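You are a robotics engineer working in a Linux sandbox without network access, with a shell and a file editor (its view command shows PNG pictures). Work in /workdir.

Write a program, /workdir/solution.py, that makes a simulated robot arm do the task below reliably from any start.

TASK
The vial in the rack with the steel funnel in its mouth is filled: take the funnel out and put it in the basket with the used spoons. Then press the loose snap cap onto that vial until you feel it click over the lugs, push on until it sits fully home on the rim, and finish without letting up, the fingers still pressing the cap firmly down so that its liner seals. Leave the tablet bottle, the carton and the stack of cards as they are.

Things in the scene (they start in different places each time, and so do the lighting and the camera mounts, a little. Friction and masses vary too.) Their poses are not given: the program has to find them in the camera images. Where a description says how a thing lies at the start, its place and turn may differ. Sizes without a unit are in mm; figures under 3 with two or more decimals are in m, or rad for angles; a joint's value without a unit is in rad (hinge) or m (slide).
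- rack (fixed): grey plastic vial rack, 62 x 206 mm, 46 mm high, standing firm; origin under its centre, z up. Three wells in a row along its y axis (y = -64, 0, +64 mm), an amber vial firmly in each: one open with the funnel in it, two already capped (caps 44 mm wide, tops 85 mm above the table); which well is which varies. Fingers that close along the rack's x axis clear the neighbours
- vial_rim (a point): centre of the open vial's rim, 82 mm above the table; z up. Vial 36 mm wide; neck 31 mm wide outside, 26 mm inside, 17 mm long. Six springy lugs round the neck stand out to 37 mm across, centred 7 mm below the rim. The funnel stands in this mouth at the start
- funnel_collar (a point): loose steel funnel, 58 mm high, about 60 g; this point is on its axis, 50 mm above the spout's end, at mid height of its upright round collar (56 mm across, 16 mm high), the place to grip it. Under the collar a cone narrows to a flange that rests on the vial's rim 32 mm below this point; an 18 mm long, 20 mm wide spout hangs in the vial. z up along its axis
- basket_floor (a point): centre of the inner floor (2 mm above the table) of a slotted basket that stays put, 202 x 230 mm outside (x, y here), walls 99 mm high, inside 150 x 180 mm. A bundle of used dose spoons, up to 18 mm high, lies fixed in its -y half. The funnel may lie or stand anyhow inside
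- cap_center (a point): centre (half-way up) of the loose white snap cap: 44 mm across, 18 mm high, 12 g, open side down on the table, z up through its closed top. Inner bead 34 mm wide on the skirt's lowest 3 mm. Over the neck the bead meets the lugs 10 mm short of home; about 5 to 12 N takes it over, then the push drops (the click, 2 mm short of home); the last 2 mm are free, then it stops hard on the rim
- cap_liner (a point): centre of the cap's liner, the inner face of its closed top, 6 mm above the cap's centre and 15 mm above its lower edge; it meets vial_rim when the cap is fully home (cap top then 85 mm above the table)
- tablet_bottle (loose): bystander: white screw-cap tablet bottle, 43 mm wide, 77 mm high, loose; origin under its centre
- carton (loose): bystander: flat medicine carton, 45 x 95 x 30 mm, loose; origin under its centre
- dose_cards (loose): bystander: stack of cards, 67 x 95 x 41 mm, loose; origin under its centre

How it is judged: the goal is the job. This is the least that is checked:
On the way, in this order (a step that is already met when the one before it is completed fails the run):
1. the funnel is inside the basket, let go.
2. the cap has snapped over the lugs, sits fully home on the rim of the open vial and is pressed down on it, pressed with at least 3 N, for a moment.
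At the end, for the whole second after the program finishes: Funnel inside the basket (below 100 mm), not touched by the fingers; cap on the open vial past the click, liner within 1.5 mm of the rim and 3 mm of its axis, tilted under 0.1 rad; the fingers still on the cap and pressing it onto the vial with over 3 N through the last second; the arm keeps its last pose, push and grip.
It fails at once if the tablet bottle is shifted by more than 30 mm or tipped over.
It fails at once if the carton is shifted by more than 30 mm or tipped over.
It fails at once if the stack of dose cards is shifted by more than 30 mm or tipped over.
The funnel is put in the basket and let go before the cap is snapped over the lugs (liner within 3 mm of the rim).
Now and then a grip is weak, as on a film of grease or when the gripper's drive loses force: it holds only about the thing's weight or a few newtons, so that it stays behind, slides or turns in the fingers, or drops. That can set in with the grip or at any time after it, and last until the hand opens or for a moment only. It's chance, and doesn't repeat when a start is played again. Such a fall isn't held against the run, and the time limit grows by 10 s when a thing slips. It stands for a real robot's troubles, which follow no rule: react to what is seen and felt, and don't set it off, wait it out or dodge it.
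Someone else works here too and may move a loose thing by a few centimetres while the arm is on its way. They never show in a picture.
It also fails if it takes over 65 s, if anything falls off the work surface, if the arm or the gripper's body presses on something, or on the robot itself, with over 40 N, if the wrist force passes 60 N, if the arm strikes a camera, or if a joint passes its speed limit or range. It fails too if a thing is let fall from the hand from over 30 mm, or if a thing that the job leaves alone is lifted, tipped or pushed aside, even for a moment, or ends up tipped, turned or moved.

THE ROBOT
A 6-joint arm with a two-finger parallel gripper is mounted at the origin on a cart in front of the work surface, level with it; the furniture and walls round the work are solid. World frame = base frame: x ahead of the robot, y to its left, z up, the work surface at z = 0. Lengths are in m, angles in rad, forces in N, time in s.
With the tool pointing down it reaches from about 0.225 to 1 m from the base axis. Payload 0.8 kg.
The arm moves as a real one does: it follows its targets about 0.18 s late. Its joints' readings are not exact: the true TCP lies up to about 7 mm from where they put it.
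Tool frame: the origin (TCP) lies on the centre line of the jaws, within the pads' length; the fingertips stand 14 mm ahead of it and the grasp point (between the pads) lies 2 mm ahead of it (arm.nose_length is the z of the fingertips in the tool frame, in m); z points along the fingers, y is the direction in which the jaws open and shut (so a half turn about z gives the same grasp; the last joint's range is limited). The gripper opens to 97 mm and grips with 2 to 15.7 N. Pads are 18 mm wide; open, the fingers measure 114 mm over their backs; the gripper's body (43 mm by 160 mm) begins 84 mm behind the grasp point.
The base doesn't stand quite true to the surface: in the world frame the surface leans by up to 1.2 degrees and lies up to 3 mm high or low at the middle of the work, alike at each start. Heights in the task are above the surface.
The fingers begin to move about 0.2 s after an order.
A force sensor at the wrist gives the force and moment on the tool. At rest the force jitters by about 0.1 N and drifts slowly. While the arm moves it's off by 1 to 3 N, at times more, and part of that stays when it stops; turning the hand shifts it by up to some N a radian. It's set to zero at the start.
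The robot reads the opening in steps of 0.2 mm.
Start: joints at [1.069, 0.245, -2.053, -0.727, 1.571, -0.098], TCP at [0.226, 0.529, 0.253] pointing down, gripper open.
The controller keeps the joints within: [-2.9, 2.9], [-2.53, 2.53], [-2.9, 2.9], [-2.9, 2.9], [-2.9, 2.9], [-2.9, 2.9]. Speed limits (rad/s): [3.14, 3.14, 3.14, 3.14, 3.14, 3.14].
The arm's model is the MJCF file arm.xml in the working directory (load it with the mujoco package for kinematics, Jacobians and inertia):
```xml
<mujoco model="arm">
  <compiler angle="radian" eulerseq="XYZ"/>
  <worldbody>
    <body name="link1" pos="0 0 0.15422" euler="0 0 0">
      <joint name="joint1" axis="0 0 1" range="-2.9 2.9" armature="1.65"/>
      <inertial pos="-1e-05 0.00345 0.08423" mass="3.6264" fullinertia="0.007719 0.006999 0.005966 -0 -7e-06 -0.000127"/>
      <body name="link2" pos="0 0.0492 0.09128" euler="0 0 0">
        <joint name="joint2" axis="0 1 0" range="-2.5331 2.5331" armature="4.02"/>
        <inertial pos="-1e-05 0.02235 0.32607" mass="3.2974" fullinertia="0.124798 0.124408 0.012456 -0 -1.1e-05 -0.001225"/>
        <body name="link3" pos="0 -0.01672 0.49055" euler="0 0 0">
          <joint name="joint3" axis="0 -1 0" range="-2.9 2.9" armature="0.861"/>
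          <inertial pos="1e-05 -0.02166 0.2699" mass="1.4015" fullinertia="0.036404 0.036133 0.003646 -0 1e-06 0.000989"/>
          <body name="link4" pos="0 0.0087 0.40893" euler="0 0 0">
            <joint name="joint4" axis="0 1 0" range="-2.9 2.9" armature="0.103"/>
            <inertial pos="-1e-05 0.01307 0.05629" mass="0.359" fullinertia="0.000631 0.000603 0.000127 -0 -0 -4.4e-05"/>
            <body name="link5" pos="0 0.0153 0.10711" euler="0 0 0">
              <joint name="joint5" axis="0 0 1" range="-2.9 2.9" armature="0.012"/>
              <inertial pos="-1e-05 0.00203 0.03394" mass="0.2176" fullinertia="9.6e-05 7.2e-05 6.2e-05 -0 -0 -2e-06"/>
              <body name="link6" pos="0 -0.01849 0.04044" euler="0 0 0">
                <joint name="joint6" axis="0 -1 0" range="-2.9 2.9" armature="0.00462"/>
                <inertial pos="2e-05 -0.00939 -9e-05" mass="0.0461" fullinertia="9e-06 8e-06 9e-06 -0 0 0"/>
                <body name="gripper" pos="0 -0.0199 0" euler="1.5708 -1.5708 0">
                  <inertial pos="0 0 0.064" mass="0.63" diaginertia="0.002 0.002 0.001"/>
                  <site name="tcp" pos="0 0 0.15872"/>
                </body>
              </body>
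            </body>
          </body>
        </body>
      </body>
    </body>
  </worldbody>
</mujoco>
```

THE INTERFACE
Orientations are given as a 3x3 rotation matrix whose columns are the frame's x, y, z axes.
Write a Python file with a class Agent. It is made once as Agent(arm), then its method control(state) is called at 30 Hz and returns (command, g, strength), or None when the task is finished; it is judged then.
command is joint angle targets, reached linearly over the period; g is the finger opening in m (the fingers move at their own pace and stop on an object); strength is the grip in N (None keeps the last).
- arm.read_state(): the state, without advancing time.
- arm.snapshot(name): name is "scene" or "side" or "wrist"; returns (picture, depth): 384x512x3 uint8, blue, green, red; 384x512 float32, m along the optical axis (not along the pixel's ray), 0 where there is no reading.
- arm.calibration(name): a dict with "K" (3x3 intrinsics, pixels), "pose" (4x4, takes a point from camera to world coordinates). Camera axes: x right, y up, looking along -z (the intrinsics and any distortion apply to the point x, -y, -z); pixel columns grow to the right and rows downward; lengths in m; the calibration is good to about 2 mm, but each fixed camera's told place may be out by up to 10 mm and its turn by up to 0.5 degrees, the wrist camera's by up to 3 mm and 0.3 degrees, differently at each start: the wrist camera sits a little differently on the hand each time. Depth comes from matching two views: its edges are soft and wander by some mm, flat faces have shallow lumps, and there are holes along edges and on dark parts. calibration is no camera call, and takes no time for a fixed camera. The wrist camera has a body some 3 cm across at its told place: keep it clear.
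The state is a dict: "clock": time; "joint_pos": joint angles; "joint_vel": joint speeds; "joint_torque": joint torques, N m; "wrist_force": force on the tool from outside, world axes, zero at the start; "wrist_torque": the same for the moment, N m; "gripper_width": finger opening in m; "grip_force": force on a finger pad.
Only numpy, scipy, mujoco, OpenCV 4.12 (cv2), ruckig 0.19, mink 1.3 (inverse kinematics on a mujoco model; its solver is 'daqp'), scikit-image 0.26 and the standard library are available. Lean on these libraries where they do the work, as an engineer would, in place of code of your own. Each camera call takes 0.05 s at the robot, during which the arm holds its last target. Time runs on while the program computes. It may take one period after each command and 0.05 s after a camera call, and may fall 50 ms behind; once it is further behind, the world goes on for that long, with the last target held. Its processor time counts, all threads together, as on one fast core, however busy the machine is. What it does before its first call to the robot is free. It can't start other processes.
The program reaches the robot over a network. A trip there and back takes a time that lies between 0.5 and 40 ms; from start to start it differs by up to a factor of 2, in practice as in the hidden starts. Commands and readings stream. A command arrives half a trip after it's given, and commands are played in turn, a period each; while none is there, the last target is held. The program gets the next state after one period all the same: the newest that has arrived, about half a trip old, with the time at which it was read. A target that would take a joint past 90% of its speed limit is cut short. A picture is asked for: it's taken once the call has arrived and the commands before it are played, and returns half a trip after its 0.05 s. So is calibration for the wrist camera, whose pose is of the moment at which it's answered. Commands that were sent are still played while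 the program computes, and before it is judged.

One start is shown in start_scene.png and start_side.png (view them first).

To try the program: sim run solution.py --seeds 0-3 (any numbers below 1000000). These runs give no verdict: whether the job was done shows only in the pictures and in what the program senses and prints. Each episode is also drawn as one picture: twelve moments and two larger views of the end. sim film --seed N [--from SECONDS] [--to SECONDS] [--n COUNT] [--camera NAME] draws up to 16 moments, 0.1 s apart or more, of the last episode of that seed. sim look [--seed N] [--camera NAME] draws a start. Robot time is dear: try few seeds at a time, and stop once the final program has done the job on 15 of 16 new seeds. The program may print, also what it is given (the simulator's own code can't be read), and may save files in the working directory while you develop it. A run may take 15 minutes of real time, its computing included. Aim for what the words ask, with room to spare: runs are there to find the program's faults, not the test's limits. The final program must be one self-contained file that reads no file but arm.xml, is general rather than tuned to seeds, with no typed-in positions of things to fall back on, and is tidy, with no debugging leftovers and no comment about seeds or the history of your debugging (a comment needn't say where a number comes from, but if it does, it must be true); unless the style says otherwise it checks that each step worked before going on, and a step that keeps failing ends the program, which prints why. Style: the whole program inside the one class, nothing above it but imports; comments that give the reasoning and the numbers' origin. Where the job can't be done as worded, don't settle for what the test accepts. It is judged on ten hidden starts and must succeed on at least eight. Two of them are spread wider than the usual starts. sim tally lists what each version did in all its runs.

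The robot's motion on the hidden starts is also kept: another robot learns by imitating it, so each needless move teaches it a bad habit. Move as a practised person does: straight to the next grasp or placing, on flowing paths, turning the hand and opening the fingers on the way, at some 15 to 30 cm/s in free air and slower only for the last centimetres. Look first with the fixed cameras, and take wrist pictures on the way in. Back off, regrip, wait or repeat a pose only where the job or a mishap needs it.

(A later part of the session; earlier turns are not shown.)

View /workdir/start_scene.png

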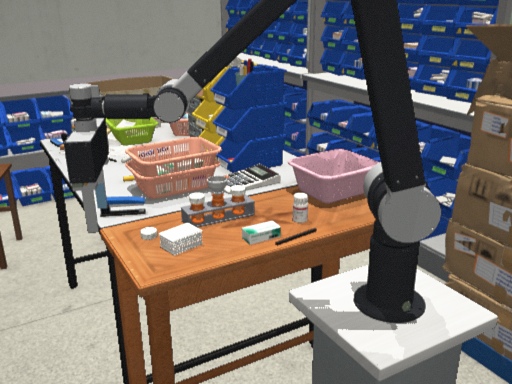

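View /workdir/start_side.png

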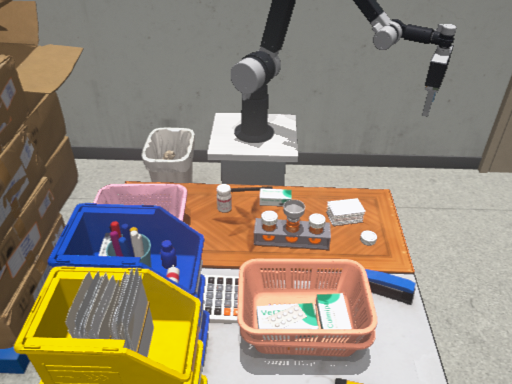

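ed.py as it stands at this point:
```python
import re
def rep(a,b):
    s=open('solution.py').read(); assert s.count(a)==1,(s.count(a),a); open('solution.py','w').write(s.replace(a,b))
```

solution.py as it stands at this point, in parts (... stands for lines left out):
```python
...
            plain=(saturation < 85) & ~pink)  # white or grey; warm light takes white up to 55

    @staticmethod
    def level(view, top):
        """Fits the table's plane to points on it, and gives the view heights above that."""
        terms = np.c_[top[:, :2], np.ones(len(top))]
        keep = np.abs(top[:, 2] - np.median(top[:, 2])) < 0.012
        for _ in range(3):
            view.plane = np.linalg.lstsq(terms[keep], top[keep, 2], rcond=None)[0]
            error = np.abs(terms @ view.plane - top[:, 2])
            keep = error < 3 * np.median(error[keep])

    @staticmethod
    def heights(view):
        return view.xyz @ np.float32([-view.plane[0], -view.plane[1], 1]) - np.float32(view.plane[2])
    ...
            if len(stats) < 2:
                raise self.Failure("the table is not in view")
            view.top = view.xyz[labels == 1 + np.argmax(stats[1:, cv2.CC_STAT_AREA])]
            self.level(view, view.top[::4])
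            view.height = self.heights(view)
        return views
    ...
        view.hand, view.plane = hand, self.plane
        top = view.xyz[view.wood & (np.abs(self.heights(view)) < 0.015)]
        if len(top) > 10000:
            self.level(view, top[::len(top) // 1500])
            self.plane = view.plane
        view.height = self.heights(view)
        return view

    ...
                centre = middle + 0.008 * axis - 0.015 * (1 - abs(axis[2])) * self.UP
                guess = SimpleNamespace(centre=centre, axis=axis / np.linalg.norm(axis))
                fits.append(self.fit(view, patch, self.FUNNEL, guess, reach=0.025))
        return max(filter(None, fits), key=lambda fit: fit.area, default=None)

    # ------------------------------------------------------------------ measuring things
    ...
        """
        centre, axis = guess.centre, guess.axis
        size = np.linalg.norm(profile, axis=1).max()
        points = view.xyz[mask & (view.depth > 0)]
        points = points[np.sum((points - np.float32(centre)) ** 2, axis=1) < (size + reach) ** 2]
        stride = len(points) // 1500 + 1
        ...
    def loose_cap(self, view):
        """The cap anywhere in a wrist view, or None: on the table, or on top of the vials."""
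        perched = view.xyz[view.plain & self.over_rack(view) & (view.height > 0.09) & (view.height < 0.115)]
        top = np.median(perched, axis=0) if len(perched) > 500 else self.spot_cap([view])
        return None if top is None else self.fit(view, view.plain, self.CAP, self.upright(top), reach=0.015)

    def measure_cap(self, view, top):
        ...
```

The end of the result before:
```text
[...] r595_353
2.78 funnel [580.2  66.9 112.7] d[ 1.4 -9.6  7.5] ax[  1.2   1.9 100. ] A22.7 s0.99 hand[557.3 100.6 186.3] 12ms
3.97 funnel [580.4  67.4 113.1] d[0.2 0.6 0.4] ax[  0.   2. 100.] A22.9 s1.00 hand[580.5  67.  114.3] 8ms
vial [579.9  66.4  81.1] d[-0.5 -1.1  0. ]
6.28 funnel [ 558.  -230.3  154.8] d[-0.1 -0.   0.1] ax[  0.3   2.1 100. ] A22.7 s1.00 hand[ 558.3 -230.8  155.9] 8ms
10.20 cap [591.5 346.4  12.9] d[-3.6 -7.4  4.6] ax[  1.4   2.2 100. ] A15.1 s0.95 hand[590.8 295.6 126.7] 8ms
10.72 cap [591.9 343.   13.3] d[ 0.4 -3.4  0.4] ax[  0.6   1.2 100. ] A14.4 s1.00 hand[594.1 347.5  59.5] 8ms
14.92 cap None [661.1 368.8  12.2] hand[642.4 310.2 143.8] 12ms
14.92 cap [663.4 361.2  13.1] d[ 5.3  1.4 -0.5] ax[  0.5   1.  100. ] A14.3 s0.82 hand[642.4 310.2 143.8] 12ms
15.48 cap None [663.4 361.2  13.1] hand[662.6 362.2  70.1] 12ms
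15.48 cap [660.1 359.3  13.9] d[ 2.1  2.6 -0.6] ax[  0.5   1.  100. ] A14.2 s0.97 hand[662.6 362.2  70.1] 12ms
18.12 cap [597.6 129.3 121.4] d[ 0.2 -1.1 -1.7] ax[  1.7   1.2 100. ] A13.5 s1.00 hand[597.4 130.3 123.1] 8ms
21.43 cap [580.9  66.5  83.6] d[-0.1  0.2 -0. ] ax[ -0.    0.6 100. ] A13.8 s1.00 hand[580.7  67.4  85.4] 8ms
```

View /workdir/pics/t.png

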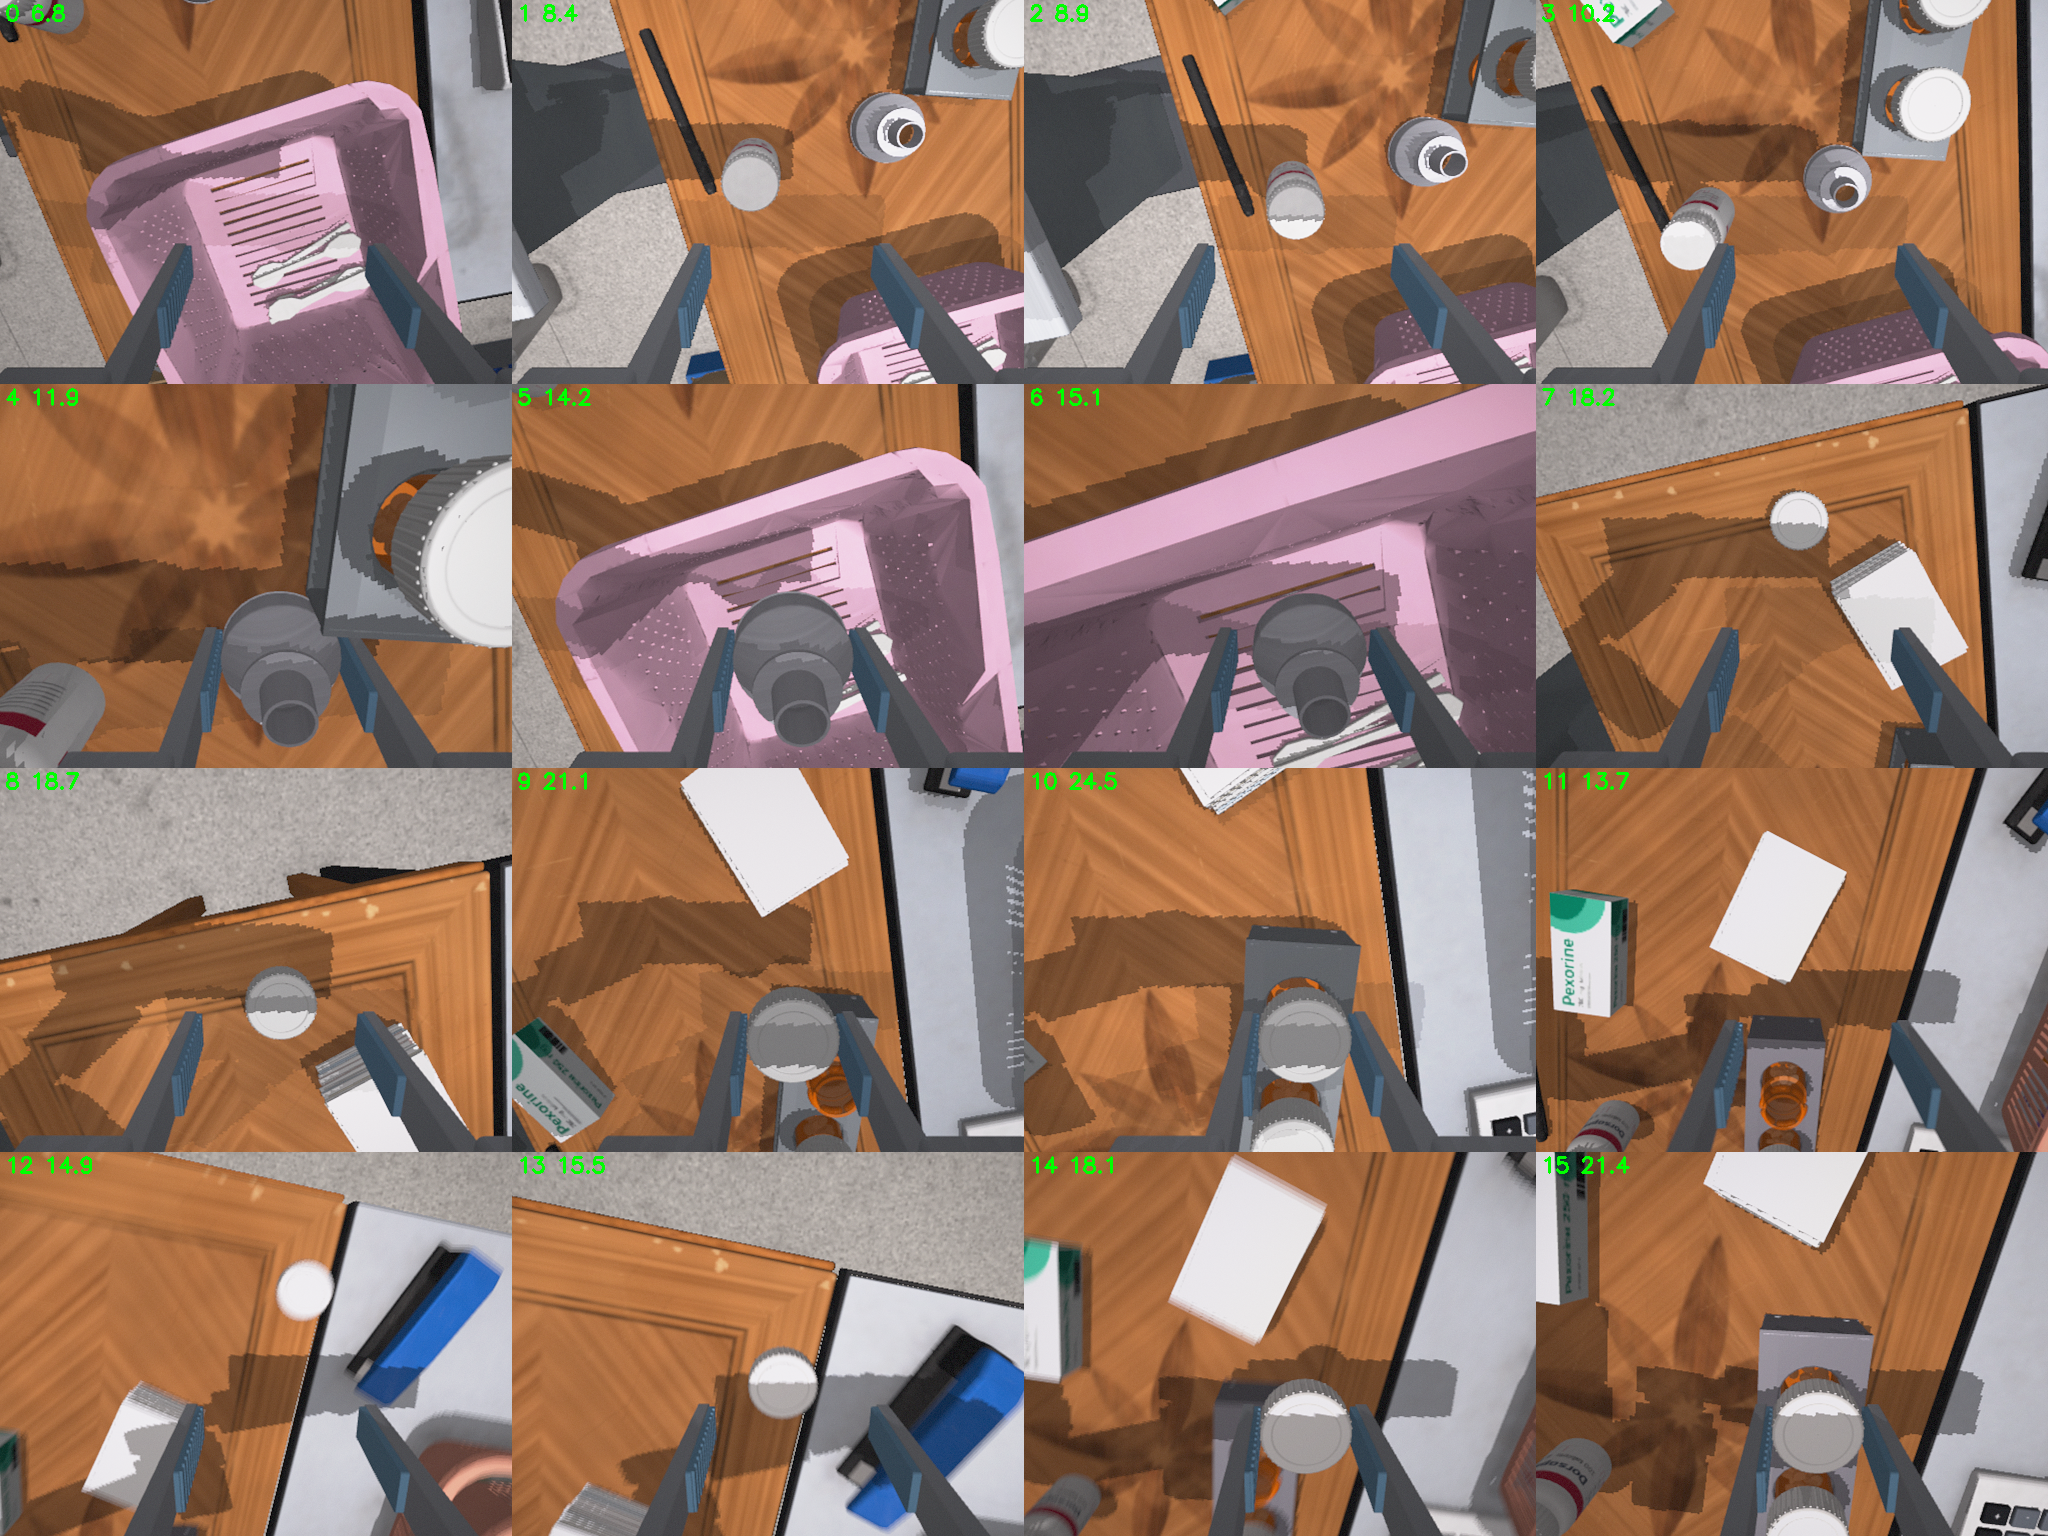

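```bash
cd /workdir; cat > e7.py <<'E'
from ed import rep
rep("points = view.xyz[mask & (view.depth > 0)]","points = view.xyz[mask & (view.height > 0.004)]")
rep("        return max(filter(None, fits), key=lambda fit: fit.area, default=None)",
"""        # A part of the bottle can pass for a part of the funnel, so the match has to be close.
        return max((fit for fit in fits if fit and fit.share > 0.85), key=lambda fit: fit.area, default=None)""")
rep('''        top = np.median(perched, axis=0) if len(perched) > 500 else self.spot_cap([view])
        return None if top is None else self.fit(view, view.plain, self.CAP, self.upright(top), reach=0.015)''',
'''        top = np.median(perched, axis=0) if len(perched) > 500 else self.spot_cap([view])
        return None if top is None else self.fit(view, view.plain, self.CAP, self.upright(top), reach=0.01)''')
rep('''    def level(view, top):
        """Fits the table's plane to points on it, and gives the view heights above that."""''','''    def fit_plane(top):
        """(a, b, c) of the table's plane z = ax + by + c, from points that are mostly on it."""''')
rep('''            view.plane = np.linalg.lstsq(terms[keep], top[keep, 2], rcond=None)[0]
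            error = np.abs(terms @ view.plane - top[:, 2])
            keep = error < 3 * np.median(error[keep])
''','''            plane = np.linalg.lstsq(terms[keep], top[keep, 2], rcond=None)[0]
            error = np.abs(terms @ plane - top[:, 2])
            keep = error < 3 * np.median(error[keep])
        return plane
''')
rep("self.level(view, view.top[::4])","view.plane = self.fit_plane(view.top[::4])")
rep('''            self.level(view, top[::len(top) // 1500])
            self.plane = view.plane
''','''            self.plane = view.plane = self.fit_plane(top[::len(top) // 1500])
''')
E
python e7.py; cat solution.py | head -420
```

```bash
cd /workdir; tail -n +421 solution.py
```

```text
from types import SimpleNamespace

import cv2
import mink
import mujoco
import numpy as np
import ruckig
from scipy.interpolate import CubicHermiteSpline
from scipy.optimize import least_squares
from scipy.spatial import cKDTree
from scipy.spatial.transform import Rotation


class Agent:
    """Puts the funnel in the basket, then snaps the cap onto the vial and keeps it pressed.

    The fixed cameras place things to about 1 cm. Wrist pictures, taken on the way, refine that
    by fitting each round thing's profile to the depth. The vial and the cap in the fingers are
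    measured by the same camera with the hand at nearly the same pose, so the errors of the
    joints and of the camera's mount cancel. The press itself goes by force.

    The job is a generator that yields once per control period. The hand points down; its pose
    is (x, y, z, yaw, pitch): yaw is the heading of the tool's x axis, the camera's side, and
    pitch a lean about the jaws' axis. Units are m, rad, N and s.
    """

    PERIOD = 1 / 30
    TRIES = 4
    GRIP = 15.7  # the most there is: pad friction alone has to carry the press
    FREE_SPEED = 0.28
    NEAR_SPEED = 0.15
    TRAVEL_HEIGHT = 0.135  # of the empty hand: its tips pass 2 cm over the basket's wall
    UP = np.array([0.0, 0.0, 1.0])

    # Sizes and heights above the table, from the task.
    WELL_PITCH = 0.064
    RIM_HEIGHT = 0.082
    COLLAR_OVER_RIM = 0.032
    COLLAR_WIDTH = 0.056
    CAP_WIDTH = 0.044
    CAP_HEIGHT = 0.018
    CAP_TOP_OVER_RIM = 0.003
    BASKET_INSIDE = np.array([0.075, 0.090])  # half sizes

    # Profiles as (radius, height) about the collar's centre and the cap's top, and the vial's
    # radius: the task's sizes, adjusted by up to 1 mm to where the wrist camera's depth puts the walls.
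    FUNNEL = np.array([(27.2, 8), (27.2, -7), (9.3, -31), (17, -32), (9.3, -33), (9.3, -50)]) / 1000
    CAP = np.array([(0, -0.3), (20, 0), (21.2, -1.2), (21.2, -18)]) / 1000
    VIAL_RADIUS = 0.0173

    class Mishap(Exception):
        """A step went wrong in a way that another try may mend."""

    class Failure(Exception):
        """The job can't go on."""

    def __init__(self, arm):
        cv2.setNumThreads(1)
        self.model = mujoco.MjModel.from_xml_path("arm.xml")
        self.data = mujoco.MjData(self.model)
        self.ik = mink.Configuration(self.model)
        self.ik_task = mink.FrameTask("tcp", "site", position_cost=1.0, orientation_cost=0.3)
        self.ik_limits = [mink.ConfigurationLimit(self.model)]

        self.arm = arm
        self.state = arm.read_state()
        self.ik.update(self.state["joint_pos"])
        hand = self.hand()
        wrist = arm.calibration("wrist")
        self.wrist_K, self.mount = wrist["K"], np.linalg.inv(hand) @ wrist["pose"]
        self.mount_trued = False

        self.goal = np.r_[hand[:3, 3], np.arctan2(hand[1, 0], hand[0, 0]), 0.0]
        self.legs = []
        self.time = 0.0  # counts commands only, so a camera call makes no jump in the path
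        self.opening = self.state["gripper_width"]
        self.held_width = None
        self.script = self.job()

    def control(self, state):
        self.state = state
        try:
            next(self.script)
        except StopIteration:
            return None
        except self.Failure as reason:
            print(f"Stopped: {reason}.")
            return None
        self.time += self.PERIOD
        self.legs = [leg for leg in self.legs if self.time < leg.start + leg.profile.duration]
        return self.joints_for(self.target()), self.opening, self.GRIP

    # ------------------------------------------------------------------ the job

    def job(self):
        self.survey()
        yield from self.stow_funnel()
        yield from self.close_vial()

    def report(self, mishap):
        print(f"{self.state['clock']:.1f} s: {mishap}.")

    def stow_funnel(self):
        funnel = self.upright(self.rim + self.COLLAR_OVER_RIM * self.UP)
        for _ in range(self.TRIES):
            try:
                funnel = yield from self.pick_funnel(funnel)
                yield from self.place_funnel(funnel)
                return
            except self.Mishap as mishap:
                self.report(mishap)
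            funnel = yield from self.find_funnel()
            if funnel is None:
                return
        raise self.Failure("the funnel could not be brought to the basket")

    def pick_funnel(self, funnel):
        """Grips the funnel across its collar and returns its pose."""
        in_vial = self.in_vial(funnel.centre)
        self.opening = 0.088 if in_vial else 0.080
        # The hand curves in to where its tips are 14 mm above a funnel in the vial, and so above
        # all else too; the picture is taken once the fingers no longer hide the funnel.
        over = max(self.ground(funnel.centre) + 0.150, funnel.centre[2] + 0.036)
        self.move(xy=funnel.centre[:2], z=min(self.goal[2], over + 0.05), yaw=self.rack_yaw if in_vial else None)
        yield from self.until(lambda: self.to_go() < 0.09)
        self.move(z=over, speed=self.NEAR_SPEED)
        yield from self.until(lambda: self.to_go() < 0.006)

        view = self.look()
        funnel = self.fit(view, view.plain, self.FUNNEL, funnel, reach=0.025)
        if funnel is None:
            raise self.Mishap("the funnel is not where it was seen")
        yaw = None if in_vial else self.clear_yaw(view, funnel, self.FUNNEL, self.basket)
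        self.move(xy=funnel.centre[:2], yaw=yaw)
        yield from self.until(lambda: self.to_go() < 0.02)
        # The pads cover the whole collar, but their tips stay 4 mm off the table.
        self.move(z=max(funnel.centre[2] + 0.001, self.ground(funnel.centre) + self.arm.nose_length + 0.004),
                  speed=self.NEAR_SPEED)
        yield from self.grip(self.COLLAR_WIDTH, "funnel")

        # A picture taken in motion is off by a millimetre or two, too much for the cap. Now the
        # hand stands still, just where it will hold the cap, and the funnel rests on the rim.
        view = self.look()
        funnel = self.fit(view, view.plain, self.FUNNEL, funnel, reach=0.01) or funnel
        if in_vial and not self.rim_seen:
            self.rim, self.rim_seen = funnel.centre - self.COLLAR_OVER_RIM * self.UP, True
            self.measure_vial(view)
        return funnel

    def place_funnel(self, funnel):
        """Stands the funnel on the basket's floor, lets go and starts up out of the basket."""
        hand = self.hand()
        in_hand = self.carried(funnel, np.linalg.inv(hand))
        hang = hand[2, 3] - self.lowest(funnel)
        base = self.ground(funnel.centre) + hang
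        # As the joints reverse, friction pulls the hand 3 mm towards the base (measured), which
        # is all the play the spout has in the neck. So the first stretch is slow and aims out.
        outward = 0.003 * self.goal[:2] / np.linalg.norm(self.goal[:2])
        self.move(xy=self.goal[:2] + outward, z=hand[2, 3] + 0.02, speed=0.05)
        yield from self.until(lambda: self.target()[2] > hand[2, 3] + 0.008)
        # The funnel's lowest point passes 25 mm over the basket's wall. It sets off sideways
        # once it is out of the neck and 1 cm above the neighbours' caps.
        self.move(z=max(base + 0.125, self.goal[2]), speed=0.2)
        yield from self.until(lambda: self.target()[2] > base + 0.095)
        self.move(xy=self.basket_spot())
        yield from self.until(lambda: self.to_go() < 0.06)  # by now the spout is past the wall

        # It may have slid in the fingers, so the last 3 cm wait for a look at how low it hangs.
        self.move(z=self.ground(self.basket) + hang + 0.03, speed=0.2)
        yield from self.until(lambda: self.target()[2] < self.goal[2] + 0.04)
        view = self.look()
        self.basket = self.fit_basket([view], self.basket)
        funnel = self.carried(in_hand, view.hand)
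        funnel = self.fit(view, view.plain, self.FUNNEL, funnel, reach=0.02) or funnel
        spot = self.basket_spot()
        ground = self.ground(spot)
        # The floor is 2 mm thick, and 2 mm more are for the error in the table's plane. Lower
        # than 28 mm (with an upturned funnel) the gripper's body would come near the wall.
        self.move(xy=spot, z=ground + max(0.004 + view.hand[2, 3] - self.lowest(funnel), 0.028), speed=0.1)
        yield from self.arrive(0.006)  # the fingers start 0.2 s late, when the hand is there
        self.held_width, self.opening = None, 0.076
        yield from self.until(lambda: self.state["gripper_width"] > self.COLLAR_WIDTH + 0.004, 1.5)

        if not self.shows_funnel_in_basket(self.look()):
            raise self.Mishap("the funnel does not show in the basket")
        self.move(z=ground + self.TRAVEL_HEIGHT)
        yield from self.until(lambda: self.target()[2] > ground + 0.085)  # tips above the funnel

    def find_funnel(self):
        """Looks for a lost funnel: first where it last was, then over the rack and the basket.

        Returns its pose, or None if it has ended up in the basket.
        """
        yield from self.stand_off(0.088, 0.160)
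        for place in (None, self.rim[:2], self.basket[:2]):
            if place is not None:
                self.move(xy=place, z=self.ground(place) + 0.26)
                yield from self.arrive(0.005)
            view = self.look()
            if self.shows_funnel_in_basket(view):
                return None
            funnel = self.spot_funnel(view)
            if funnel is not None:
                return funnel
        raise self.Failure("the funnel is nowhere to be seen")

    def close_vial(self):
        top = self.cap
        for _ in range(self.TRIES):
            if top is None:
                top = yield from self.find_cap()
            try:
                top = yield from self.pick_cap(top)
                yield from self.bring_cap(top)
                yield from self.seat_cap()
                return
            except self.Mishap as mishap:
                self.report(mishap)
                top = None
        raise self.Failure("the cap could not be put on the vial")

    def pick_cap(self, top):
        """Grips the cap whose top was seen near `top`, and returns where it really was."""
        self.opening = 0.076
        ground, start = self.ground(top), self.target()
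        way, free = np.linalg.norm(top[:2] - start[:2]), self.free_run(top, start)
        if way > free + 0.02 and self.goal[2] < ground + 0.12:
            self.move(z=ground + self.TRAVEL_HEIGHT)
            yield from self.until(lambda: self.target()[2] > ground + 0.11)
        self.move(xy=top[:2], yaw=self.rack_yaw)
        # Past the tall things the hand curves down, to fingertips 2 cm above the cards. It
        # covers the last 4 cm sideways before it has sunk by 2 cm.
        yield from self.until(lambda: self.to_go() < min(free, 0.09) + 0.04)
        self.move(z=max(ground + 0.075, top[2] + 0.057), speed=self.NEAR_SPEED)
        yield from self.until(lambda: self.to_go() < 0.02)

        # Someone may have moved the cap or a neighbour, so the last picture is taken as late as
        # the hand can still stop above the cap, and has to agree with the one before.
        top, yaw = self.measure_cap(self.look(), top)
        for _ in range(self.TRIES):
            self.move(xy=top[:2], yaw=yaw)
            yield from self.until(lambda: self.to_go() < 0.025)
            self.move(z=top[2] + 0.001, speed=self.NEAR_SPEED)  # fingertips 5 mm off the table
            yield from self.until(lambda: self.target()[2] < top[2] + 0.025)
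            top, yaw = self.measure_cap(self.look(), top)
            if np.linalg.norm(top[:2] - self.goal[:2]) < 0.007 and yaw == self.goal[3]:
                self.move(xy=top[:2], z=top[2] + 0.001)
                yield from self.grip(self.CAP_WIDTH, "cap")
                return top
            self.report("the cap or a thing next to it has been moved")
            self.halt()
            self.move(z=top[2] + 0.045)
        raise self.Failure("the cap does not stay put")

    def bring_cap(self, top):
        # The cap's lower edge travels 25 mm above the rim. With 5 cm of open ground ahead it can
        # leave on a slant: it is above the cards after 1 cm and at full height after 5.
        self.move(z=self.rim[2] + 0.025 + self.CAP_HEIGHT)
        off = 0.045 if self.free_run(top, self.rim) > 0.05 else 0.075
        yield from self.until(lambda: self.target()[2] > self.ground(top) + off)
        self.move(xy=self.rim[:2], yaw=self.rack_yaw)
        yield from self.until(lambda: self.to_go() < 0.03)

    def seat_cap(self):
        """Lines the held cap up over the neck, presses it home and leaves it pressed."""
        # Should the bead land on the rim: measure anew, then try round that in steps of its play.
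        nudges = 0.0015 * np.array([(0, 0), (0, 0), (1, 0), (-1, 0), (0, 1), (0, -1)])
        misses = 0
        cap = self.cap_in_hand(self.look(), SimpleNamespace(centre=np.zeros(3), axis=-self.UP))
        on_neck = False
        for _ in range(2 * self.TRIES):
            if not on_neck:
                # If the cap has turned between the pads, the hand leans to make it level again.
                pitch = np.arctan2(cap.axis[0], -cap.axis[2])
                self.move(pitch=pitch if abs(pitch) > 0.05 else 0.0)
            home = self.rim + self.CAP_TOP_OVER_RIM * self.UP - self.rotation(self.goal) @ cap.centre
            if not on_neck:
                # The skirt meets the rim 15 mm short of home, with 1.5 mm of play. Friction keeps
                # the moving arm up to 2 mm off its path, so it has to settle just above that.
                self.move(xy=home[:2] + nudges[misses], z=home[2] + 0.017, speed=self.NEAR_SPEED)
                yield from self.until(lambda: not self.legs and np.all(
                    np.abs(self.hand()[:3, 3] - self.goal[:3]) < [0.0005, 0.0005, 0.001]), 2.5)
                self.rest_force = self.state["wrist_force"]
            firm = yield from self.press(home[2])

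            view = self.look()
            cap = self.cap_in_hand(view, cap)
            seen = self.carried(cap, view.hand)
            short = seen.centre[2] - self.rim[2] - self.CAP_TOP_OVER_RIM
            level = np.hypot(*seen.axis[:2]) < 0.07
            # Past the click nothing but the rim can take a firm push; the lugs take it 7 to
            # 10 mm short of home.
            if firm and level and short < 0.0035 and self.push()[2] > 6.0:
                return
            on_neck = short < 0.0035 or (short < 0.012 and not firm)
            if on_neck or cap.centre[2] < -0.008:
                self.report("the cap slides in the fingers")
                self.let_go(self.CAP_WIDTH + 0.012)
                yield from self.until(lambda: self.state["gripper_width"] > self.CAP_WIDTH + 0.003, 1.5)
                self.move(xy=self.rim[:2], z=seen.centre[2] + 0.001, pitch=0.0)
                yield from self.grip(self.CAP_WIDTH, "cap")
                cap = self.cap_in_hand(self.look(), SimpleNamespace(centre=np.zeros(3), axis=-self.UP))
            else:
                self.report("the cap does not go over the neck")
                misses += 1
                if misses == len(nudges):
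                    break
                self.move(z=view.hand[2, 3] - short + 0.022)
                yield from self.until(lambda: self.hand()[2, 3] > self.goal[2] - 0.002, 1.5)
                view = self.look()
                self.measure_vial(view)
                cap = self.cap_in_hand(view, cap)
        raise self.Failure("the cap will not snap home")

    def push(self):
        """The force on the cap: the sensor's reading less what it was at rest over the neck."""
        return self.state["wrist_force"] - self.rest_force

    def press(self, home):
        """Pushes down through the click; `home` is the hand's height with the cap on the rim.

        Returns True once the push is firm and steady, and keeps it so; False if the cap catches
        on the rim or the hand goes on past home. The arm gives 1 mm per 5 to 9 N (measured)
        and trails its target by 0.2 s, so the feed of 12 mm/s ends where the target reaches
        home and the rest is left to a force loop that is slow enough for that lag.
        """
        clicked = self.hand()[2, 3] < home + 0.004
        peak, steady = 0.0, 0
        deadline = self.time + 8.0
        while self.time < deadline:
            force = self.push()
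            z = self.hand()[2, 3]
            if z > home + 0.0125 and force[2] > 4.0:
                break
            peak = max(peak, force[2])
            if not clicked and peak > 3.5 and force[2] < 0.3 * peak:
                # The push dies away about 7 mm short of home (measured), which also tells where
                # home is if the cap has slid a little up the pads.
                clicked, home = True, min(home, z - 0.006)
            if z < home - 0.003:
                break
            # The lugs need up to 12 N and some friction on top. After them 12 N is four times
            # what the seal needs, and half of what the pads have been seen to hold.
            wanted = 12.0 if clicked else 22.0
            steady = steady + 1 if abs(force[2] - wanted) < 3.0 else 0
            if steady * self.PERIOD > 0.35:
                return True
            feeding = self.target()[2] > home - 0.001 and force[2] < 8.0
            self.goal[2] -= self.PERIOD * (0.012 if feeding else 0.00035 * (wanted - force[2]))
            # Yielding sideways to all beyond the sensor's error lets the neck centre the cap.
            self.goal[:2] += self.PERIOD * 0.0004 * (force[:2] - np.clip(force[:2], -1.0, 1.0))
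            yield from self.tick()
        self.halt(at_hand=True)
        return False

    def find_cap(self):
        """Looks for a lost cap: first under the hand, then with the fixed cameras."""
        by_tall_things = self.free_run(self.goal, self.rim) == 0
        yield from self.stand_off(0.076, 0.15 if by_tall_things else 0.075)
        cap = self.loose_cap(self.look())
        top = self.spot_cap(self.fixed_views()) if cap is None else cap.centre
        if top is None:
            raise self.Failure("the cap is nowhere to be seen")
        return top

    # ------------------------------------------------------------------ motion

    def hand(self, joints=None):
        """The tool's 4x4 pose according to the joints' readings."""
        self.data.qpos[:] = self.state["joint_pos"] if joints is None else joints
        mujoco.mj_kinematics(self.model, self.data)
        pose = np.eye(4)
        pose[:3, :3], pose[:3, 3] = self.data.site_xmat[0].reshape(3, 3), self.data.site_xpos[0]
        return pose

    @staticmethod
    def rotation(pose):
        return Rotation.from_euler("ZXY", [pose[3], np.pi, pose[4]]).as_matrix()

    def joints_for(self, pose):
        rotation = mink.SO3.from_matrix(self.rotation(pose))
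        self.ik_task.set_target(mink.SE3.from_rotation_and_translation(rotation, pose[:3]))
        for _ in range(2):  # enough from the last period's solution, at most 1 cm away
            step = mink.solve_ik(self.ik, [self.ik_task], 1.0, "daqp", 1e-9, limits=self.ik_limits)
            self.ik.integrate_inplace(step, 1.0)
        return self.ik.q.copy()

    def move(self, xy=None, z=None, yaw=None, pitch=None, speed=FREE_SPEED):
        """Starts a straight, jerk-limited leg from the last goal to a new one.

        Legs that overlap in time add up, which rounds the corners and lets a correction from a
        picture blend in without a stop.
        """
        goal = self.goal.copy()
        for index, value in ((slice(2), xy), (2, z), (3, yaw), (4, pitch)):
            if value is not None:
                goal[index] = value
        step = goal - self.goal
        size = max(self.length(step), 1e-5)
        limits = ruckig.InputParameter(1)
        limits.target_position = [1.0]
        limits.max_velocity = [speed / size]
        limits.max_acceleration = [0.8 / size]
        limits.max_jerk = [4.0 / size]
        profile = ruckig.Trajectory(1)
        ruckig.Ruckig(1).calculate(limits, profile)
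        self.legs.append(SimpleNamespace(step=step, profile=profile, start=self.time))
        self.goal = goal

    @staticmethod
    def length(step):
        """A turn counts as 0.2 m per rad, so the hand turns at up to 1.4 rad/s."""
        return max(np.linalg.norm(step[:3]), 0.2 * np.linalg.norm(step[3:]))

    def target(self):
        """The pose to command now: the goal less what is left of each leg."""
        return self.goal - sum(leg.step * (1 - leg.profile.at_time(self.time - leg.start)[0][0])
                               for leg in self.legs)

    def to_go(self):
```

```text
        """How far the target still has to go sideways or to turn."""
        return self.length((self.goal - self.target()) * [1, 1, 0, 1, 1])

    def halt(self, at_hand=False):
        """Drops all legs; `at_hand` also takes back what the target is ahead of the hand."""
        self.goal, self.legs = self.target(), []
        if at_hand:
            self.goal[2] = self.hand()[2, 3]

    def let_go(self, opening):
        self.halt()
        self.held_width, self.opening = None, opening

    def stand_off(self, opening, height):
        """After a mishap: opens the fingers and rises to where the wrist camera has a view."""
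        self.let_go(opening)
        self.move(z=max(self.goal[2], self.ground(self.goal) + height), pitch=0.0, speed=self.NEAR_SPEED)
        yield from self.until(lambda: not self.legs and self.state["gripper_width"] > opening - 0.005, 3.0)

    def tick(self):
        """Lets one period pass. The fingers close in when what they held is gone."""
        yield
        if self.held_width is not None and self.state["gripper_width"] < self.held_width - 0.006:
            raise self.Mishap("the fingers have lost their hold")

    def until(self, done, patience=6.0):
        deadline = self.time + patience
        while not done() and self.time < deadline:
            yield from self.tick()

    def arrive(self, within):
        """Waits for the hand to near its goal, or stops it if it is pushed up on the way.

        7 N is twice what the force sensor errs by in motion.
        """
        rest = self.state["wrist_force"][2]

        def bumped():
            return self.state["wrist_force"][2] - rest > 7.0

        yield from self.until(lambda: bumped() or np.linalg.norm(self.hand()[:3, 3] - self.goal[:3]) < within)
        if bumped():
            self.halt(at_hand=True)
            return False
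        return True

    def grip(self, width, name):
        # The pads touch 0.4 s after the order, by when the hand has done its last centimetre.
        if not (yield from self.arrive(0.012)):
            raise self.Mishap(f"the fingers met something on the way to the {name}")
        self.opening = 0.0
        yield from self.until(lambda: self.state["gripper_width"] < width + 0.006
                              and self.state["grip_force"] > 1.0, 1.5)
        yield  # a thing that is still being pushed to the middle settles
        if abs(self.state["gripper_width"] - width) > 0.005:
            raise self.Mishap(f"the fingers did not close on the {name}")
        self.held_width = self.state["gripper_width"]

    # ------------------------------------------------------------------ pictures

    @staticmethod
    def view(picture, depth, K, pose):
        """World points and colour classes per pixel (limits read off the cameras' pictures)."""
        row, column = np.ogrid[:depth.shape[0], :depth.shape[1]]
        local = np.dstack([np.float32((column - K[0, 2]) / K[0, 0]) * depth,
                           np.float32((K[1, 2] - row) / K[1, 1]) * depth, -depth])
        xyz = cv2.transform(local, pose[:3])
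        xyz[depth == 0] = np.nan
        hue, saturation, value = cv2.split(cv2.cvtColor(picture, cv2.COLOR_BGR2HSV))
        tinted = (saturation > 42) | ((saturation > 20) & (value > 215))  # strong light pales pink
        pink = ((hue >= 145) | (hue <= 4)) & tinted & (saturation < 105)
        return SimpleNamespace(
            K=K, pose=pose, depth=depth, xyz=xyz, pink=pink,
            wood=(hue >= 9) & (hue <= 18) & (saturation > 110),
            amber=(hue <= 20) & (saturation > 120),
            plain=(saturation < 85) & ~pink)  # white or grey; warm light takes white up to 55

    @staticmethod
    def fit_plane(top):
        """(a, b, c) of the table's plane z = ax + by + c, from points that are mostly on it."""
        terms = np.c_[top[:, :2], np.ones(len(top))]
        keep = np.abs(top[:, 2] - np.median(top[:, 2])) < 0.012
        for _ in range(3):
            plane = np.linalg.lstsq(terms[keep], top[keep, 2], rcond=None)[0]
            error = np.abs(terms @ plane - top[:, 2])
            keep = error < 3 * np.median(error[keep])
        return plane

    @staticmethod
    def heights(view):
        return view.xyz @ np.float32([-view.plane[0], -view.plane[1], 1]) - np.float32(view.plane[2])

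    def ground(self, point):
        return self.plane[:2] @ point[:2] + self.plane[2]

    def fixed_views(self):
        """Each gets its own table plane, which takes out most of the error in its told pose."""
        views = [self.view(*self.arm.snapshot(name), **self.arm.calibration(name)) for name in ("scene", "side")]
        for view in views:
            wood = np.uint8(view.wood & (np.abs(view.xyz[..., 2]) < 0.03))
            _, labels, stats, _ = cv2.connectedComponentsWithStats(
                cv2.morphologyEx(wood, cv2.MORPH_OPEN, np.ones((3, 3))))
            if len(stats) < 2:
                raise self.Failure("the table is not in view")
            view.top = view.xyz[labels == 1 + np.argmax(stats[1:, cv2.CC_STAT_AREA])]
            view.plane = self.fit_plane(view.top[::4])
            view.height = self.heights(view)
        return views

    def look(self):
        """A wrist view, without the fingers and the false points that soft depth edges make."""
        before = self.arm.read_state()
        picture, depth = self.arm.snapshot("wrist")
        after = self.state = self.arm.read_state()
        # The picture is of the start of the call's 0.05 s, between these two readings.
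        joints = CubicHermiteSpline(*([before[key], after[key]] for key in ("clock", "joint_pos", "joint_vel")))
        hand = self.hand(joints(after["clock"] - 0.05))

        tool = self.view(picture, depth, self.wrist_K, self.mount)
        if not self.mount_trued:  # only ever once: all later pictures must share its error
            self.true_mount(tool, after["gripper_width"])
            self.mount_trued = True
        x, y, z = cv2.split(tool.xyz)
        fingers = (z < 0.02) & (np.abs(x) < 0.016) & (np.abs(y) > after["gripper_width"] / 2 - 0.0015)
        fingers = cv2.dilate(np.uint8(fingers | (z < -0.045)), np.ones((7, 7))) > 0
        kernel = np.ones((3, 3))
        jump = cv2.dilate(depth, kernel) - cv2.erode(np.where(depth > 0, depth, np.float32(9)), kernel)
        depth = np.where((jump < 0.04 * depth) & ~fingers, depth, np.float32(0))

        view = self.view(picture, depth, self.wrist_K, hand @ self.mount)
        view.hand, view.plane = hand, self.plane
        top = view.xyz[view.wood & (np.abs(self.heights(view)) < 0.015)]
        if len(top) > 10000:
            self.plane = view.plane = self.fit_plane(top[::len(top) // 1500])
        view.height = self.heights(view)
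        return view

    def true_mount(self, tool, width):
        """Takes the sideways error out of the camera's told place, using the open fingers.

        The pads' faces lie evenly about y = 0, and the 18 mm wide fingers' sides at x = 9 mm.
        """
        x, y, z = cv2.split(tool.xyz)
        finger = (z > -0.03) & (z < 0) & (np.abs(x) < 0.016)
        faces = [y[finger & (np.abs(x) < 0.004) & (side * y > 0)] for side in (-1, 1)]
        sides = x[finger & (np.abs(np.abs(y) - width / 2 - 0.004) < 0.002)]
        if min(map(len, [*faces, sides])) > 30:
            error = np.median(sides) - 0.009, np.mean([np.median(face) for face in faces])
            self.mount[:2, 3] -= np.clip(error, -0.004, 0.004)

    @staticmethod
    def points(views, select):
        """(x, y, height) of the pixels that `select` picks in each view."""
        masks = [select(view) for view in views]
        return np.vstack([np.c_[view.xyz[mask][:, :2], view.height[mask]] for view, mask in zip(views, masks)])

    def over_table(self, view, margin=0.0):
        xy = view.xyz[..., :2]
        return np.all((xy > self.table[0] - margin) & (xy < self.table[1] + margin), axis=-1)

    # ------------------------------------------------------------------ finding things

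    def survey(self):
        views = self.fixed_views()
        self.plane = np.mean([view.plane for view in views], axis=0)
        self.table = np.percentile(np.vstack([view.top[:, :2] for view in views]), [0.05, 99.95], axis=0)
        self.basket = self.fit_basket(views)
        for view in views:
            view.plain &= self.over_table(view)

        # Apart from the basket, the funnel is the only thing on the table over 95 mm high.
        high = self.points(views, lambda v: v.plain & (v.height > 0.095) & (v.height < 0.135))[:, :2]
        high = high[~self.in_basket(high, margin=0.03)]
        if len(high) < 20:
            raise self.Failure("no funnel is in view")
        funnel = high[max(cKDTree(high).query_ball_point(high, 0.03), key=len)].mean(axis=0)
        self.rim, self.rim_seen = np.r_[funnel, self.ground(funnel) + self.RIM_HEIGHT], False

        # The rack: the heading and the funnel's well that cover the most grey at the rack's
        # height and have white at the caps' height over both other wells.
        grey = self.points(views, lambda v: v.plain & (v.height > 0.02) & (v.height < 0.06))
        white = self.points(views, lambda v: v.plain & (v.height > 0.06) & (v.height < 0.095))

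        def match(guess):
            yaw, well = guess
            body, caps = (self.in_frame(p, np.r_[funnel, yaw]) + [well * self.WELL_PITCH, 0] for p in (grey, white))
            capped = min(np.sum(np.hypot(caps[:, 0] - other * self.WELL_PITCH, caps[:, 1]) < 0.024)
                         for other in (-1, 0, 1) if other != well)
            return np.sum(np.all(np.abs(body) < [0.105, 0.036], axis=1)) * (1 + capped)

        headings = self.goal[3] + np.arange(-np.pi / 2, np.pi / 2, 0.04)
        self.rack_yaw, well = max(((yaw, well) for yaw in headings for well in (-1, 0, 1)), key=match)
        row = np.array([np.cos(self.rack_yaw), np.sin(self.rack_yaw)])
        self.rack_offset = -well * self.WELL_PITCH * row

        self.cap = self.spot_cap(views)
        # The rack, the bottle and the basket: whatever is higher than the cards.
        self.tall = cKDTree(self.points(
            views, lambda v: (v.plain | v.pink) & (v.height > 0.055) & (v.height < 0.135))[:, :2])

    @staticmethod
    def in_frame(points, frame):
        """The points' x and y in a level frame given as (x, y, yaw)."""
        c, s = np.cos(frame[2]), np.sin(frame[2])
        return (points[..., :2] - frame[:2]) @ np.array([[c, -s], [s, c]])

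    def fit_basket(self, views, guess=None):
        """(x, y, yaw) of the pink basket, whose walls flare by about 0.2 mm per mm of height."""
        wall = self.points(views, lambda v: v.pink & self.over_table(v, 0.05) & (v.height > 0.035) & (v.height < 0.105))
        if len(wall) < 200:
            raise self.Failure("the basket is not in view")
        wall = wall[::len(wall) // 800 + 1]
        if guess is None:
            guess = np.r_[np.percentile(wall[:, :2], [5, 95], axis=0).mean(axis=0), 0.0]

        def gap(frame):
            return np.max(np.abs(self.in_frame(wall, frame)) - self.BASKET_INSIDE - 0.2 * wall[:, 2:], axis=1)

        return least_squares(gap, guess, loss="soft_l1", f_scale=0.004, max_nfev=15).x

    def basket_spot(self):
        """On the free floor of the +y half: 25 mm from the spoons' half to the spout."""
        return self.basket[:2] + 0.035 * np.array([-np.sin(self.basket[2]), np.cos(self.basket[2])])

    def in_basket(self, points, margin=0.0):
        return np.all(np.abs(self.in_frame(points, self.basket)) < self.BASKET_INSIDE + margin, axis=-1)

    def shows_funnel_in_basket(self, view):
        """Whether 2 cm2 of steel show in there, higher than the spoons and under the wall's top."""
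        steel = view.plain & (view.height > 0.022) & (view.height < 0.08)
        inside = self.in_basket(view.xyz[steel], margin=-0.005)
        return np.sum((view.depth[steel][inside] / view.K[0, 0]) ** 2) > 0.0002

    def over_rack(self, view):
        """The rack is 206 by 62 mm; 5 mm more all round are for the error in its heading."""
        local = self.in_frame(view.xyz, np.r_[self.rim[:2] + self.rack_offset, self.rack_yaw])
        return np.all(np.abs(local) < [0.108, 0.036], axis=-1)

    def in_vial(self, collar):
        return np.linalg.norm(collar - self.rim - self.COLLAR_OVER_RIM * self.UP) < 0.015

    def free_run(self, start, towards):
        """How far the open fingers (5 cm to each side) can go that way clear of all tall things."""
        way = towards[:2] - start[:2]
        steps = np.linspace(0, 1, 50)
        # The fifth nearest point, so that strays don't count.
        blocked = self.tall.query(start[:2] + steps[:, None] * way, k=[5])[0][:, 0] < 0.07
        return np.linalg.norm(way) * (steps[np.argmax(blocked)] if blocked.any() else 1.0)

    def spot_cap(self, views):
        """The top of the best match to a low white disc with bare table round it, or None."""
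        cell = 0.003
        grid = np.dstack(np.meshgrid(*(np.arange(*span, cell) for span in self.table.T), indexing="ij"))
        radius = cell * np.hypot(*np.mgrid[-15:16, -15:16])
        disc, ring = np.float32(radius < 0.019), np.float32((radius > 0.033) & (radius < 0.043))
        score = 0
        for view in views:
            middle = np.dstack([grid, grid @ view.plane[:2] + view.plane[2] + 0.6 * self.CAP_HEIGHT])
            local = (middle - view.pose[:3, 3]) @ view.pose[:3, :3]
            pixels = np.float32(local[..., :2] / local[..., 2:] * [-view.K[0, 0], view.K[1, 1]] + view.K[:2, 2])

            def share(mask, kernel):
                from_above = cv2.remap(np.float32(mask), pixels, None, cv2.INTER_LINEAR)
                return cv2.filter2D(from_above, -1, kernel / kernel.sum())

            low_white = view.plain & self.over_table(view) & (view.height > 0.002) & (view.height < 0.024)
            # The foot of a higher thing looks the same, but has surface over it; 6 cm2 rule it out.
            high = (view.height > 0.026) & (view.height < 0.09)
            cover = np.histogram2d(*view.xyz[high, :2].T, bins=grid.shape[:2], range=self.table.T,
                                   weights=(view.depth[high] / view.K[0, 0]) ** 2)[0]
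            clutter = 0.7 * share(~view.wood, ring) + cv2.filter2D(cover, -1, np.float32(radius < 0.027)) / 0.0006
            score = score + np.maximum(share(low_white, disc) - clutter, 0)
        if score.max() < 0.4:  # a cap in plain sight scores 0.85 or more in each view
            return None
        xy = grid[np.unravel_index(np.argmax(score), score.shape)]
        return np.r_[xy, self.ground(xy) + self.CAP_HEIGHT]

    def spot_funnel(self, view):
        """The funnel, however it lies, or None: the best fit to any grey patch but the rack."""
        funnel = self.fit(view, view.plain, self.FUNNEL, self.upright(self.rim + self.COLLAR_OVER_RIM * self.UP), 0.01)
        if funnel is not None:
            return funnel
        rack = self.over_rack(view) & (view.height < 0.09)
        grey = view.plain & (view.height > 0.006) & self.over_table(view) & ~rack
        count, labels = cv2.connectedComponents(cv2.morphologyEx(np.uint8(grey), cv2.MORPH_CLOSE, np.ones((5, 5))))
        areas = np.bincount(labels[grey], (view.depth[grey] / view.K[0, 0]) ** 2, count)
        # On its side it rests on the collar, its axis level or up to 0.4 rad above that.
        lying = [(np.cos(a), np.sin(a), 0.25) for a in np.arange(0, 2 * np.pi, np.pi / 4)]
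        fits = []
        for label in np.flatnonzero(areas > 0.0008):  # a third of the collar's disc
            patch = grey & (labels == label)
            middle = np.median(view.xyz[patch], axis=0)
            for axis in np.array([self.UP, -self.UP, *lying]):
                # What shows lies on the spout's side of the collar and, lying, above the axis.
                centre = middle + 0.008 * axis - 0.015 * (1 - abs(axis[2])) * self.UP
                guess = SimpleNamespace(centre=centre, axis=axis / np.linalg.norm(axis))
                fits.append(self.fit(view, patch, self.FUNNEL, guess, reach=0.025))
        # A part of the bottle can pass for a part of the funnel, so the match has to be close.
        return max((fit for fit in fits if fit and fit.share > 0.85), key=lambda fit: fit.area, default=None)

    # ------------------------------------------------------------------ measuring things

    @staticmethod
    def gap(points, profile, centre, axis):
        """Each point's distance from a profile turned about an axis."""
        relative = points - centre
        height = relative @ axis
        radius = np.sqrt(np.maximum(np.sum(relative ** 2, axis=1) - height ** 2, 0))
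        start, edge = profile[:-1, :, None], np.diff(profile, axis=0)[:, :, None]
        apart = np.stack([radius, height]) - start
        along = np.clip(np.sum(apart * edge, axis=1, keepdims=True) / np.sum(edge ** 2, axis=1, keepdims=True), 0, 1)
        return np.sqrt(np.sum((apart - along * edge) ** 2, axis=1).min(axis=0))

    def upright(self, centre):
        return SimpleNamespace(centre=centre, axis=self.UP)

    def fit(self, view, mask, profile, guess, reach):
        """Fits a round thing to the masked points, from a guess that is good to `reach`.

        Returns its centre and axis, or None if too little of it shows or if many of the points
        on and near it don't lie on its surface.
        """
        centre, axis = guess.centre, guess.axis
        size = np.linalg.norm(profile, axis=1).max()
        points = view.xyz[mask & (view.height > 0.004)]
        points = points[np.sum((points - np.float32(centre)) ** 2, axis=1) < (size + reach) ** 2]
        stride = len(points) // 1500 + 1
        points = points[::stride].astype(float)
        across = np.linalg.svd([axis])[2][1:]

        def pose(p):
            tilted = axis + p[3:] @ across / 0.03  # as a shift at 3 cm
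            return centre + p[:3], tilted / np.linalg.norm(tilted)

        p = np.zeros(5)
        for band in (reach, 0.005, 0.0025):
            near = points[self.gap(points, profile, *pose(p)) < band]
            if len(near) < 60:
                return None
            near = near[::len(near) // (600 if band < 0.005 else 250) + 1]
            p = least_squares(lambda p: self.gap(near, profile, *pose(p)), p, method="dogbox", loss="cauchy",
                              f_scale=band / 3, x_scale=0.005, ftol=1e-3, max_nfev=12).x
        centre, axis = pose(p)
        gap = self.gap(points, profile, centre, axis)
        pixel = np.linalg.norm(centre - view.pose[:3, 3]) / view.K[0, 0]
        area = np.sum(gap < 0.002) * stride * pixel ** 2
        share = np.sum(gap < 0.002) / max(np.sum(gap < 0.008), 1)
        if area < 0.4 * np.pi * profile[:, 0].max() ** 2 or share < 0.75:
            return None
        return SimpleNamespace(centre=centre, axis=axis, area=area, share=share)

    @staticmethod
    def carried(thing, pose):
        return SimpleNamespace(centre=pose[:3, :3] @ thing.centre + pose[:3, 3], axis=pose[:3, :3] @ thing.axis)

    def lowest(self, funnel):
        radius, height = self.FUNNEL.T
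        return funnel.centre[2] + np.min(height * funnel.axis[2] - radius * np.hypot(*funnel.axis[:2]))

    def measure_vial(self, view):
        """Corrects the vial's axis from its wall, which shows even under a funnel or a cap."""
        wall = view.xyz[view.amber] - self.rim
        # Between the rack's top (36 mm under the rim) and the neck (17 mm under it).
        wall = wall[(np.hypot(wall[:, 0], wall[:, 1]) < 0.024) & (wall[:, 2] > -0.033) & (wall[:, 2] < -0.019)]
        if len(wall) > 100:
            self.rim[:2] += least_squares(lambda shift: np.linalg.norm(wall[:, :2] - shift, axis=1) - self.VIAL_RADIUS,
                                          [0.0, 0.0], loss="cauchy", f_scale=0.0007, x_scale=0.001).x

    def loose_cap(self, view):
        """The cap anywhere in a wrist view, or None: on the table, or on top of the vials."""
        perched = view.xyz[view.plain & self.over_rack(view) & (view.height > 0.09) & (view.height < 0.115)]
        top = np.median(perched, axis=0) if len(perched) > 500 else self.spot_cap([view])
        return None if top is None else self.fit(view, view.plain, self.CAP, self.upright(top), reach=0.01)

    def measure_cap(self, view, top):
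        """The loose cap's top, and a yaw at which the fingers fit round it."""
        cap = self.fit(view, view.plain, self.CAP, self.upright(top), reach=0.02) or self.loose_cap(view)
        if cap is None or cap.centre[2] < self.ground(cap.centre) + self.CAP_HEIGHT / 2:
            raise self.Mishap("no cap with its top up shows where it was seen")
        return cap.centre, self.clear_yaw(view, cap, self.CAP, self.rim)

    def cap_in_hand(self, view, last):
        """The held cap's pose in the tool frame; it may have slid or turned since `last`."""
        for turn in (0.0, 0.5, -0.5):
            guess = self.carried(last, view.hand)
            guess.axis = Rotation.from_rotvec(turn * view.hand[:3, 1]).apply(guess.axis)
            cap = self.fit(view, view.plain, self.CAP, guess, reach=0.018)
            if cap is not None:
                return self.carried(cap, np.linalg.inv(view.hand))
        # The opening says that it is still held, and letting go here would drop it.
        raise self.Failure("the cap can't be made out between the fingers")

    def clear_yaw(self, view, thing, profile, destination):
        """The least turn of the hand that leaves 8 mm round the open fingers and the body."""
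        others = view.xyz[::2, ::2][view.height[::2, ::2] > 0.005]
        others = others[np.linalg.norm(others[:, :2] - thing.centre[:2], axis=1) < 0.11]
        # What shows right by the fingers is their own blurred outline.
        from_hand = others - view.hand[:3, 3]
        own = (np.hypot(from_hand[:, 0], from_hand[:, 1]) < 0.06) & (from_hand[:, 2] > -0.022)
        others = others[~own & (self.gap(others, profile, thing.centre, thing.axis) > 0.008)
                        & (others[:, 2] > thing.centre[2] - 0.02)]
        # Half sizes: the fingers' backs are 8.5 mm outside the opening; the body starts 82 mm up.
        half = np.where(others[:, 2:] > thing.centre[2] + 0.078, [0.022, 0.080], [0.009, self.opening / 2 + 0.0085])

        def room(yaw):
            apart = np.max(np.abs(self.in_frame(others, np.r_[thing.centre[:2], yaw])) - half, axis=1)
            return min(np.sort(apart)[5], 0.008) if len(apart) > 5 else 0.008  # past 5 strays

        if abs(thing.axis[2]) > 0.85:
            best, turns = self.goal[3], np.arange(-6, 7) * np.pi / 12
        else:  # a thing on its side can only be gripped about square to its axis
            heading = np.arctan2(thing.axis[1], thing.axis[0])
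            best = self.goal[3] + (heading - self.goal[3] + np.pi / 2) % np.pi - np.pi / 2
            turns = np.arange(-2, 3) * 0.15
        yaw = best + max(turns, key=lambda turn: room(best + turn) - 0.001 * abs(turn))
        if room(yaw) < 0.001:
            raise self.Failure("there is no room for the fingers round the thing to be picked up")
        # The last joint stands at about bearing less yaw, and ends at 2.9; half a turn grips alike.
        bearing = min(np.arctan2(place[1], place[0]) for place in (thing.centre, destination))
        return yaw if yaw < bearing + 2.7 else yaw - np.pi
```

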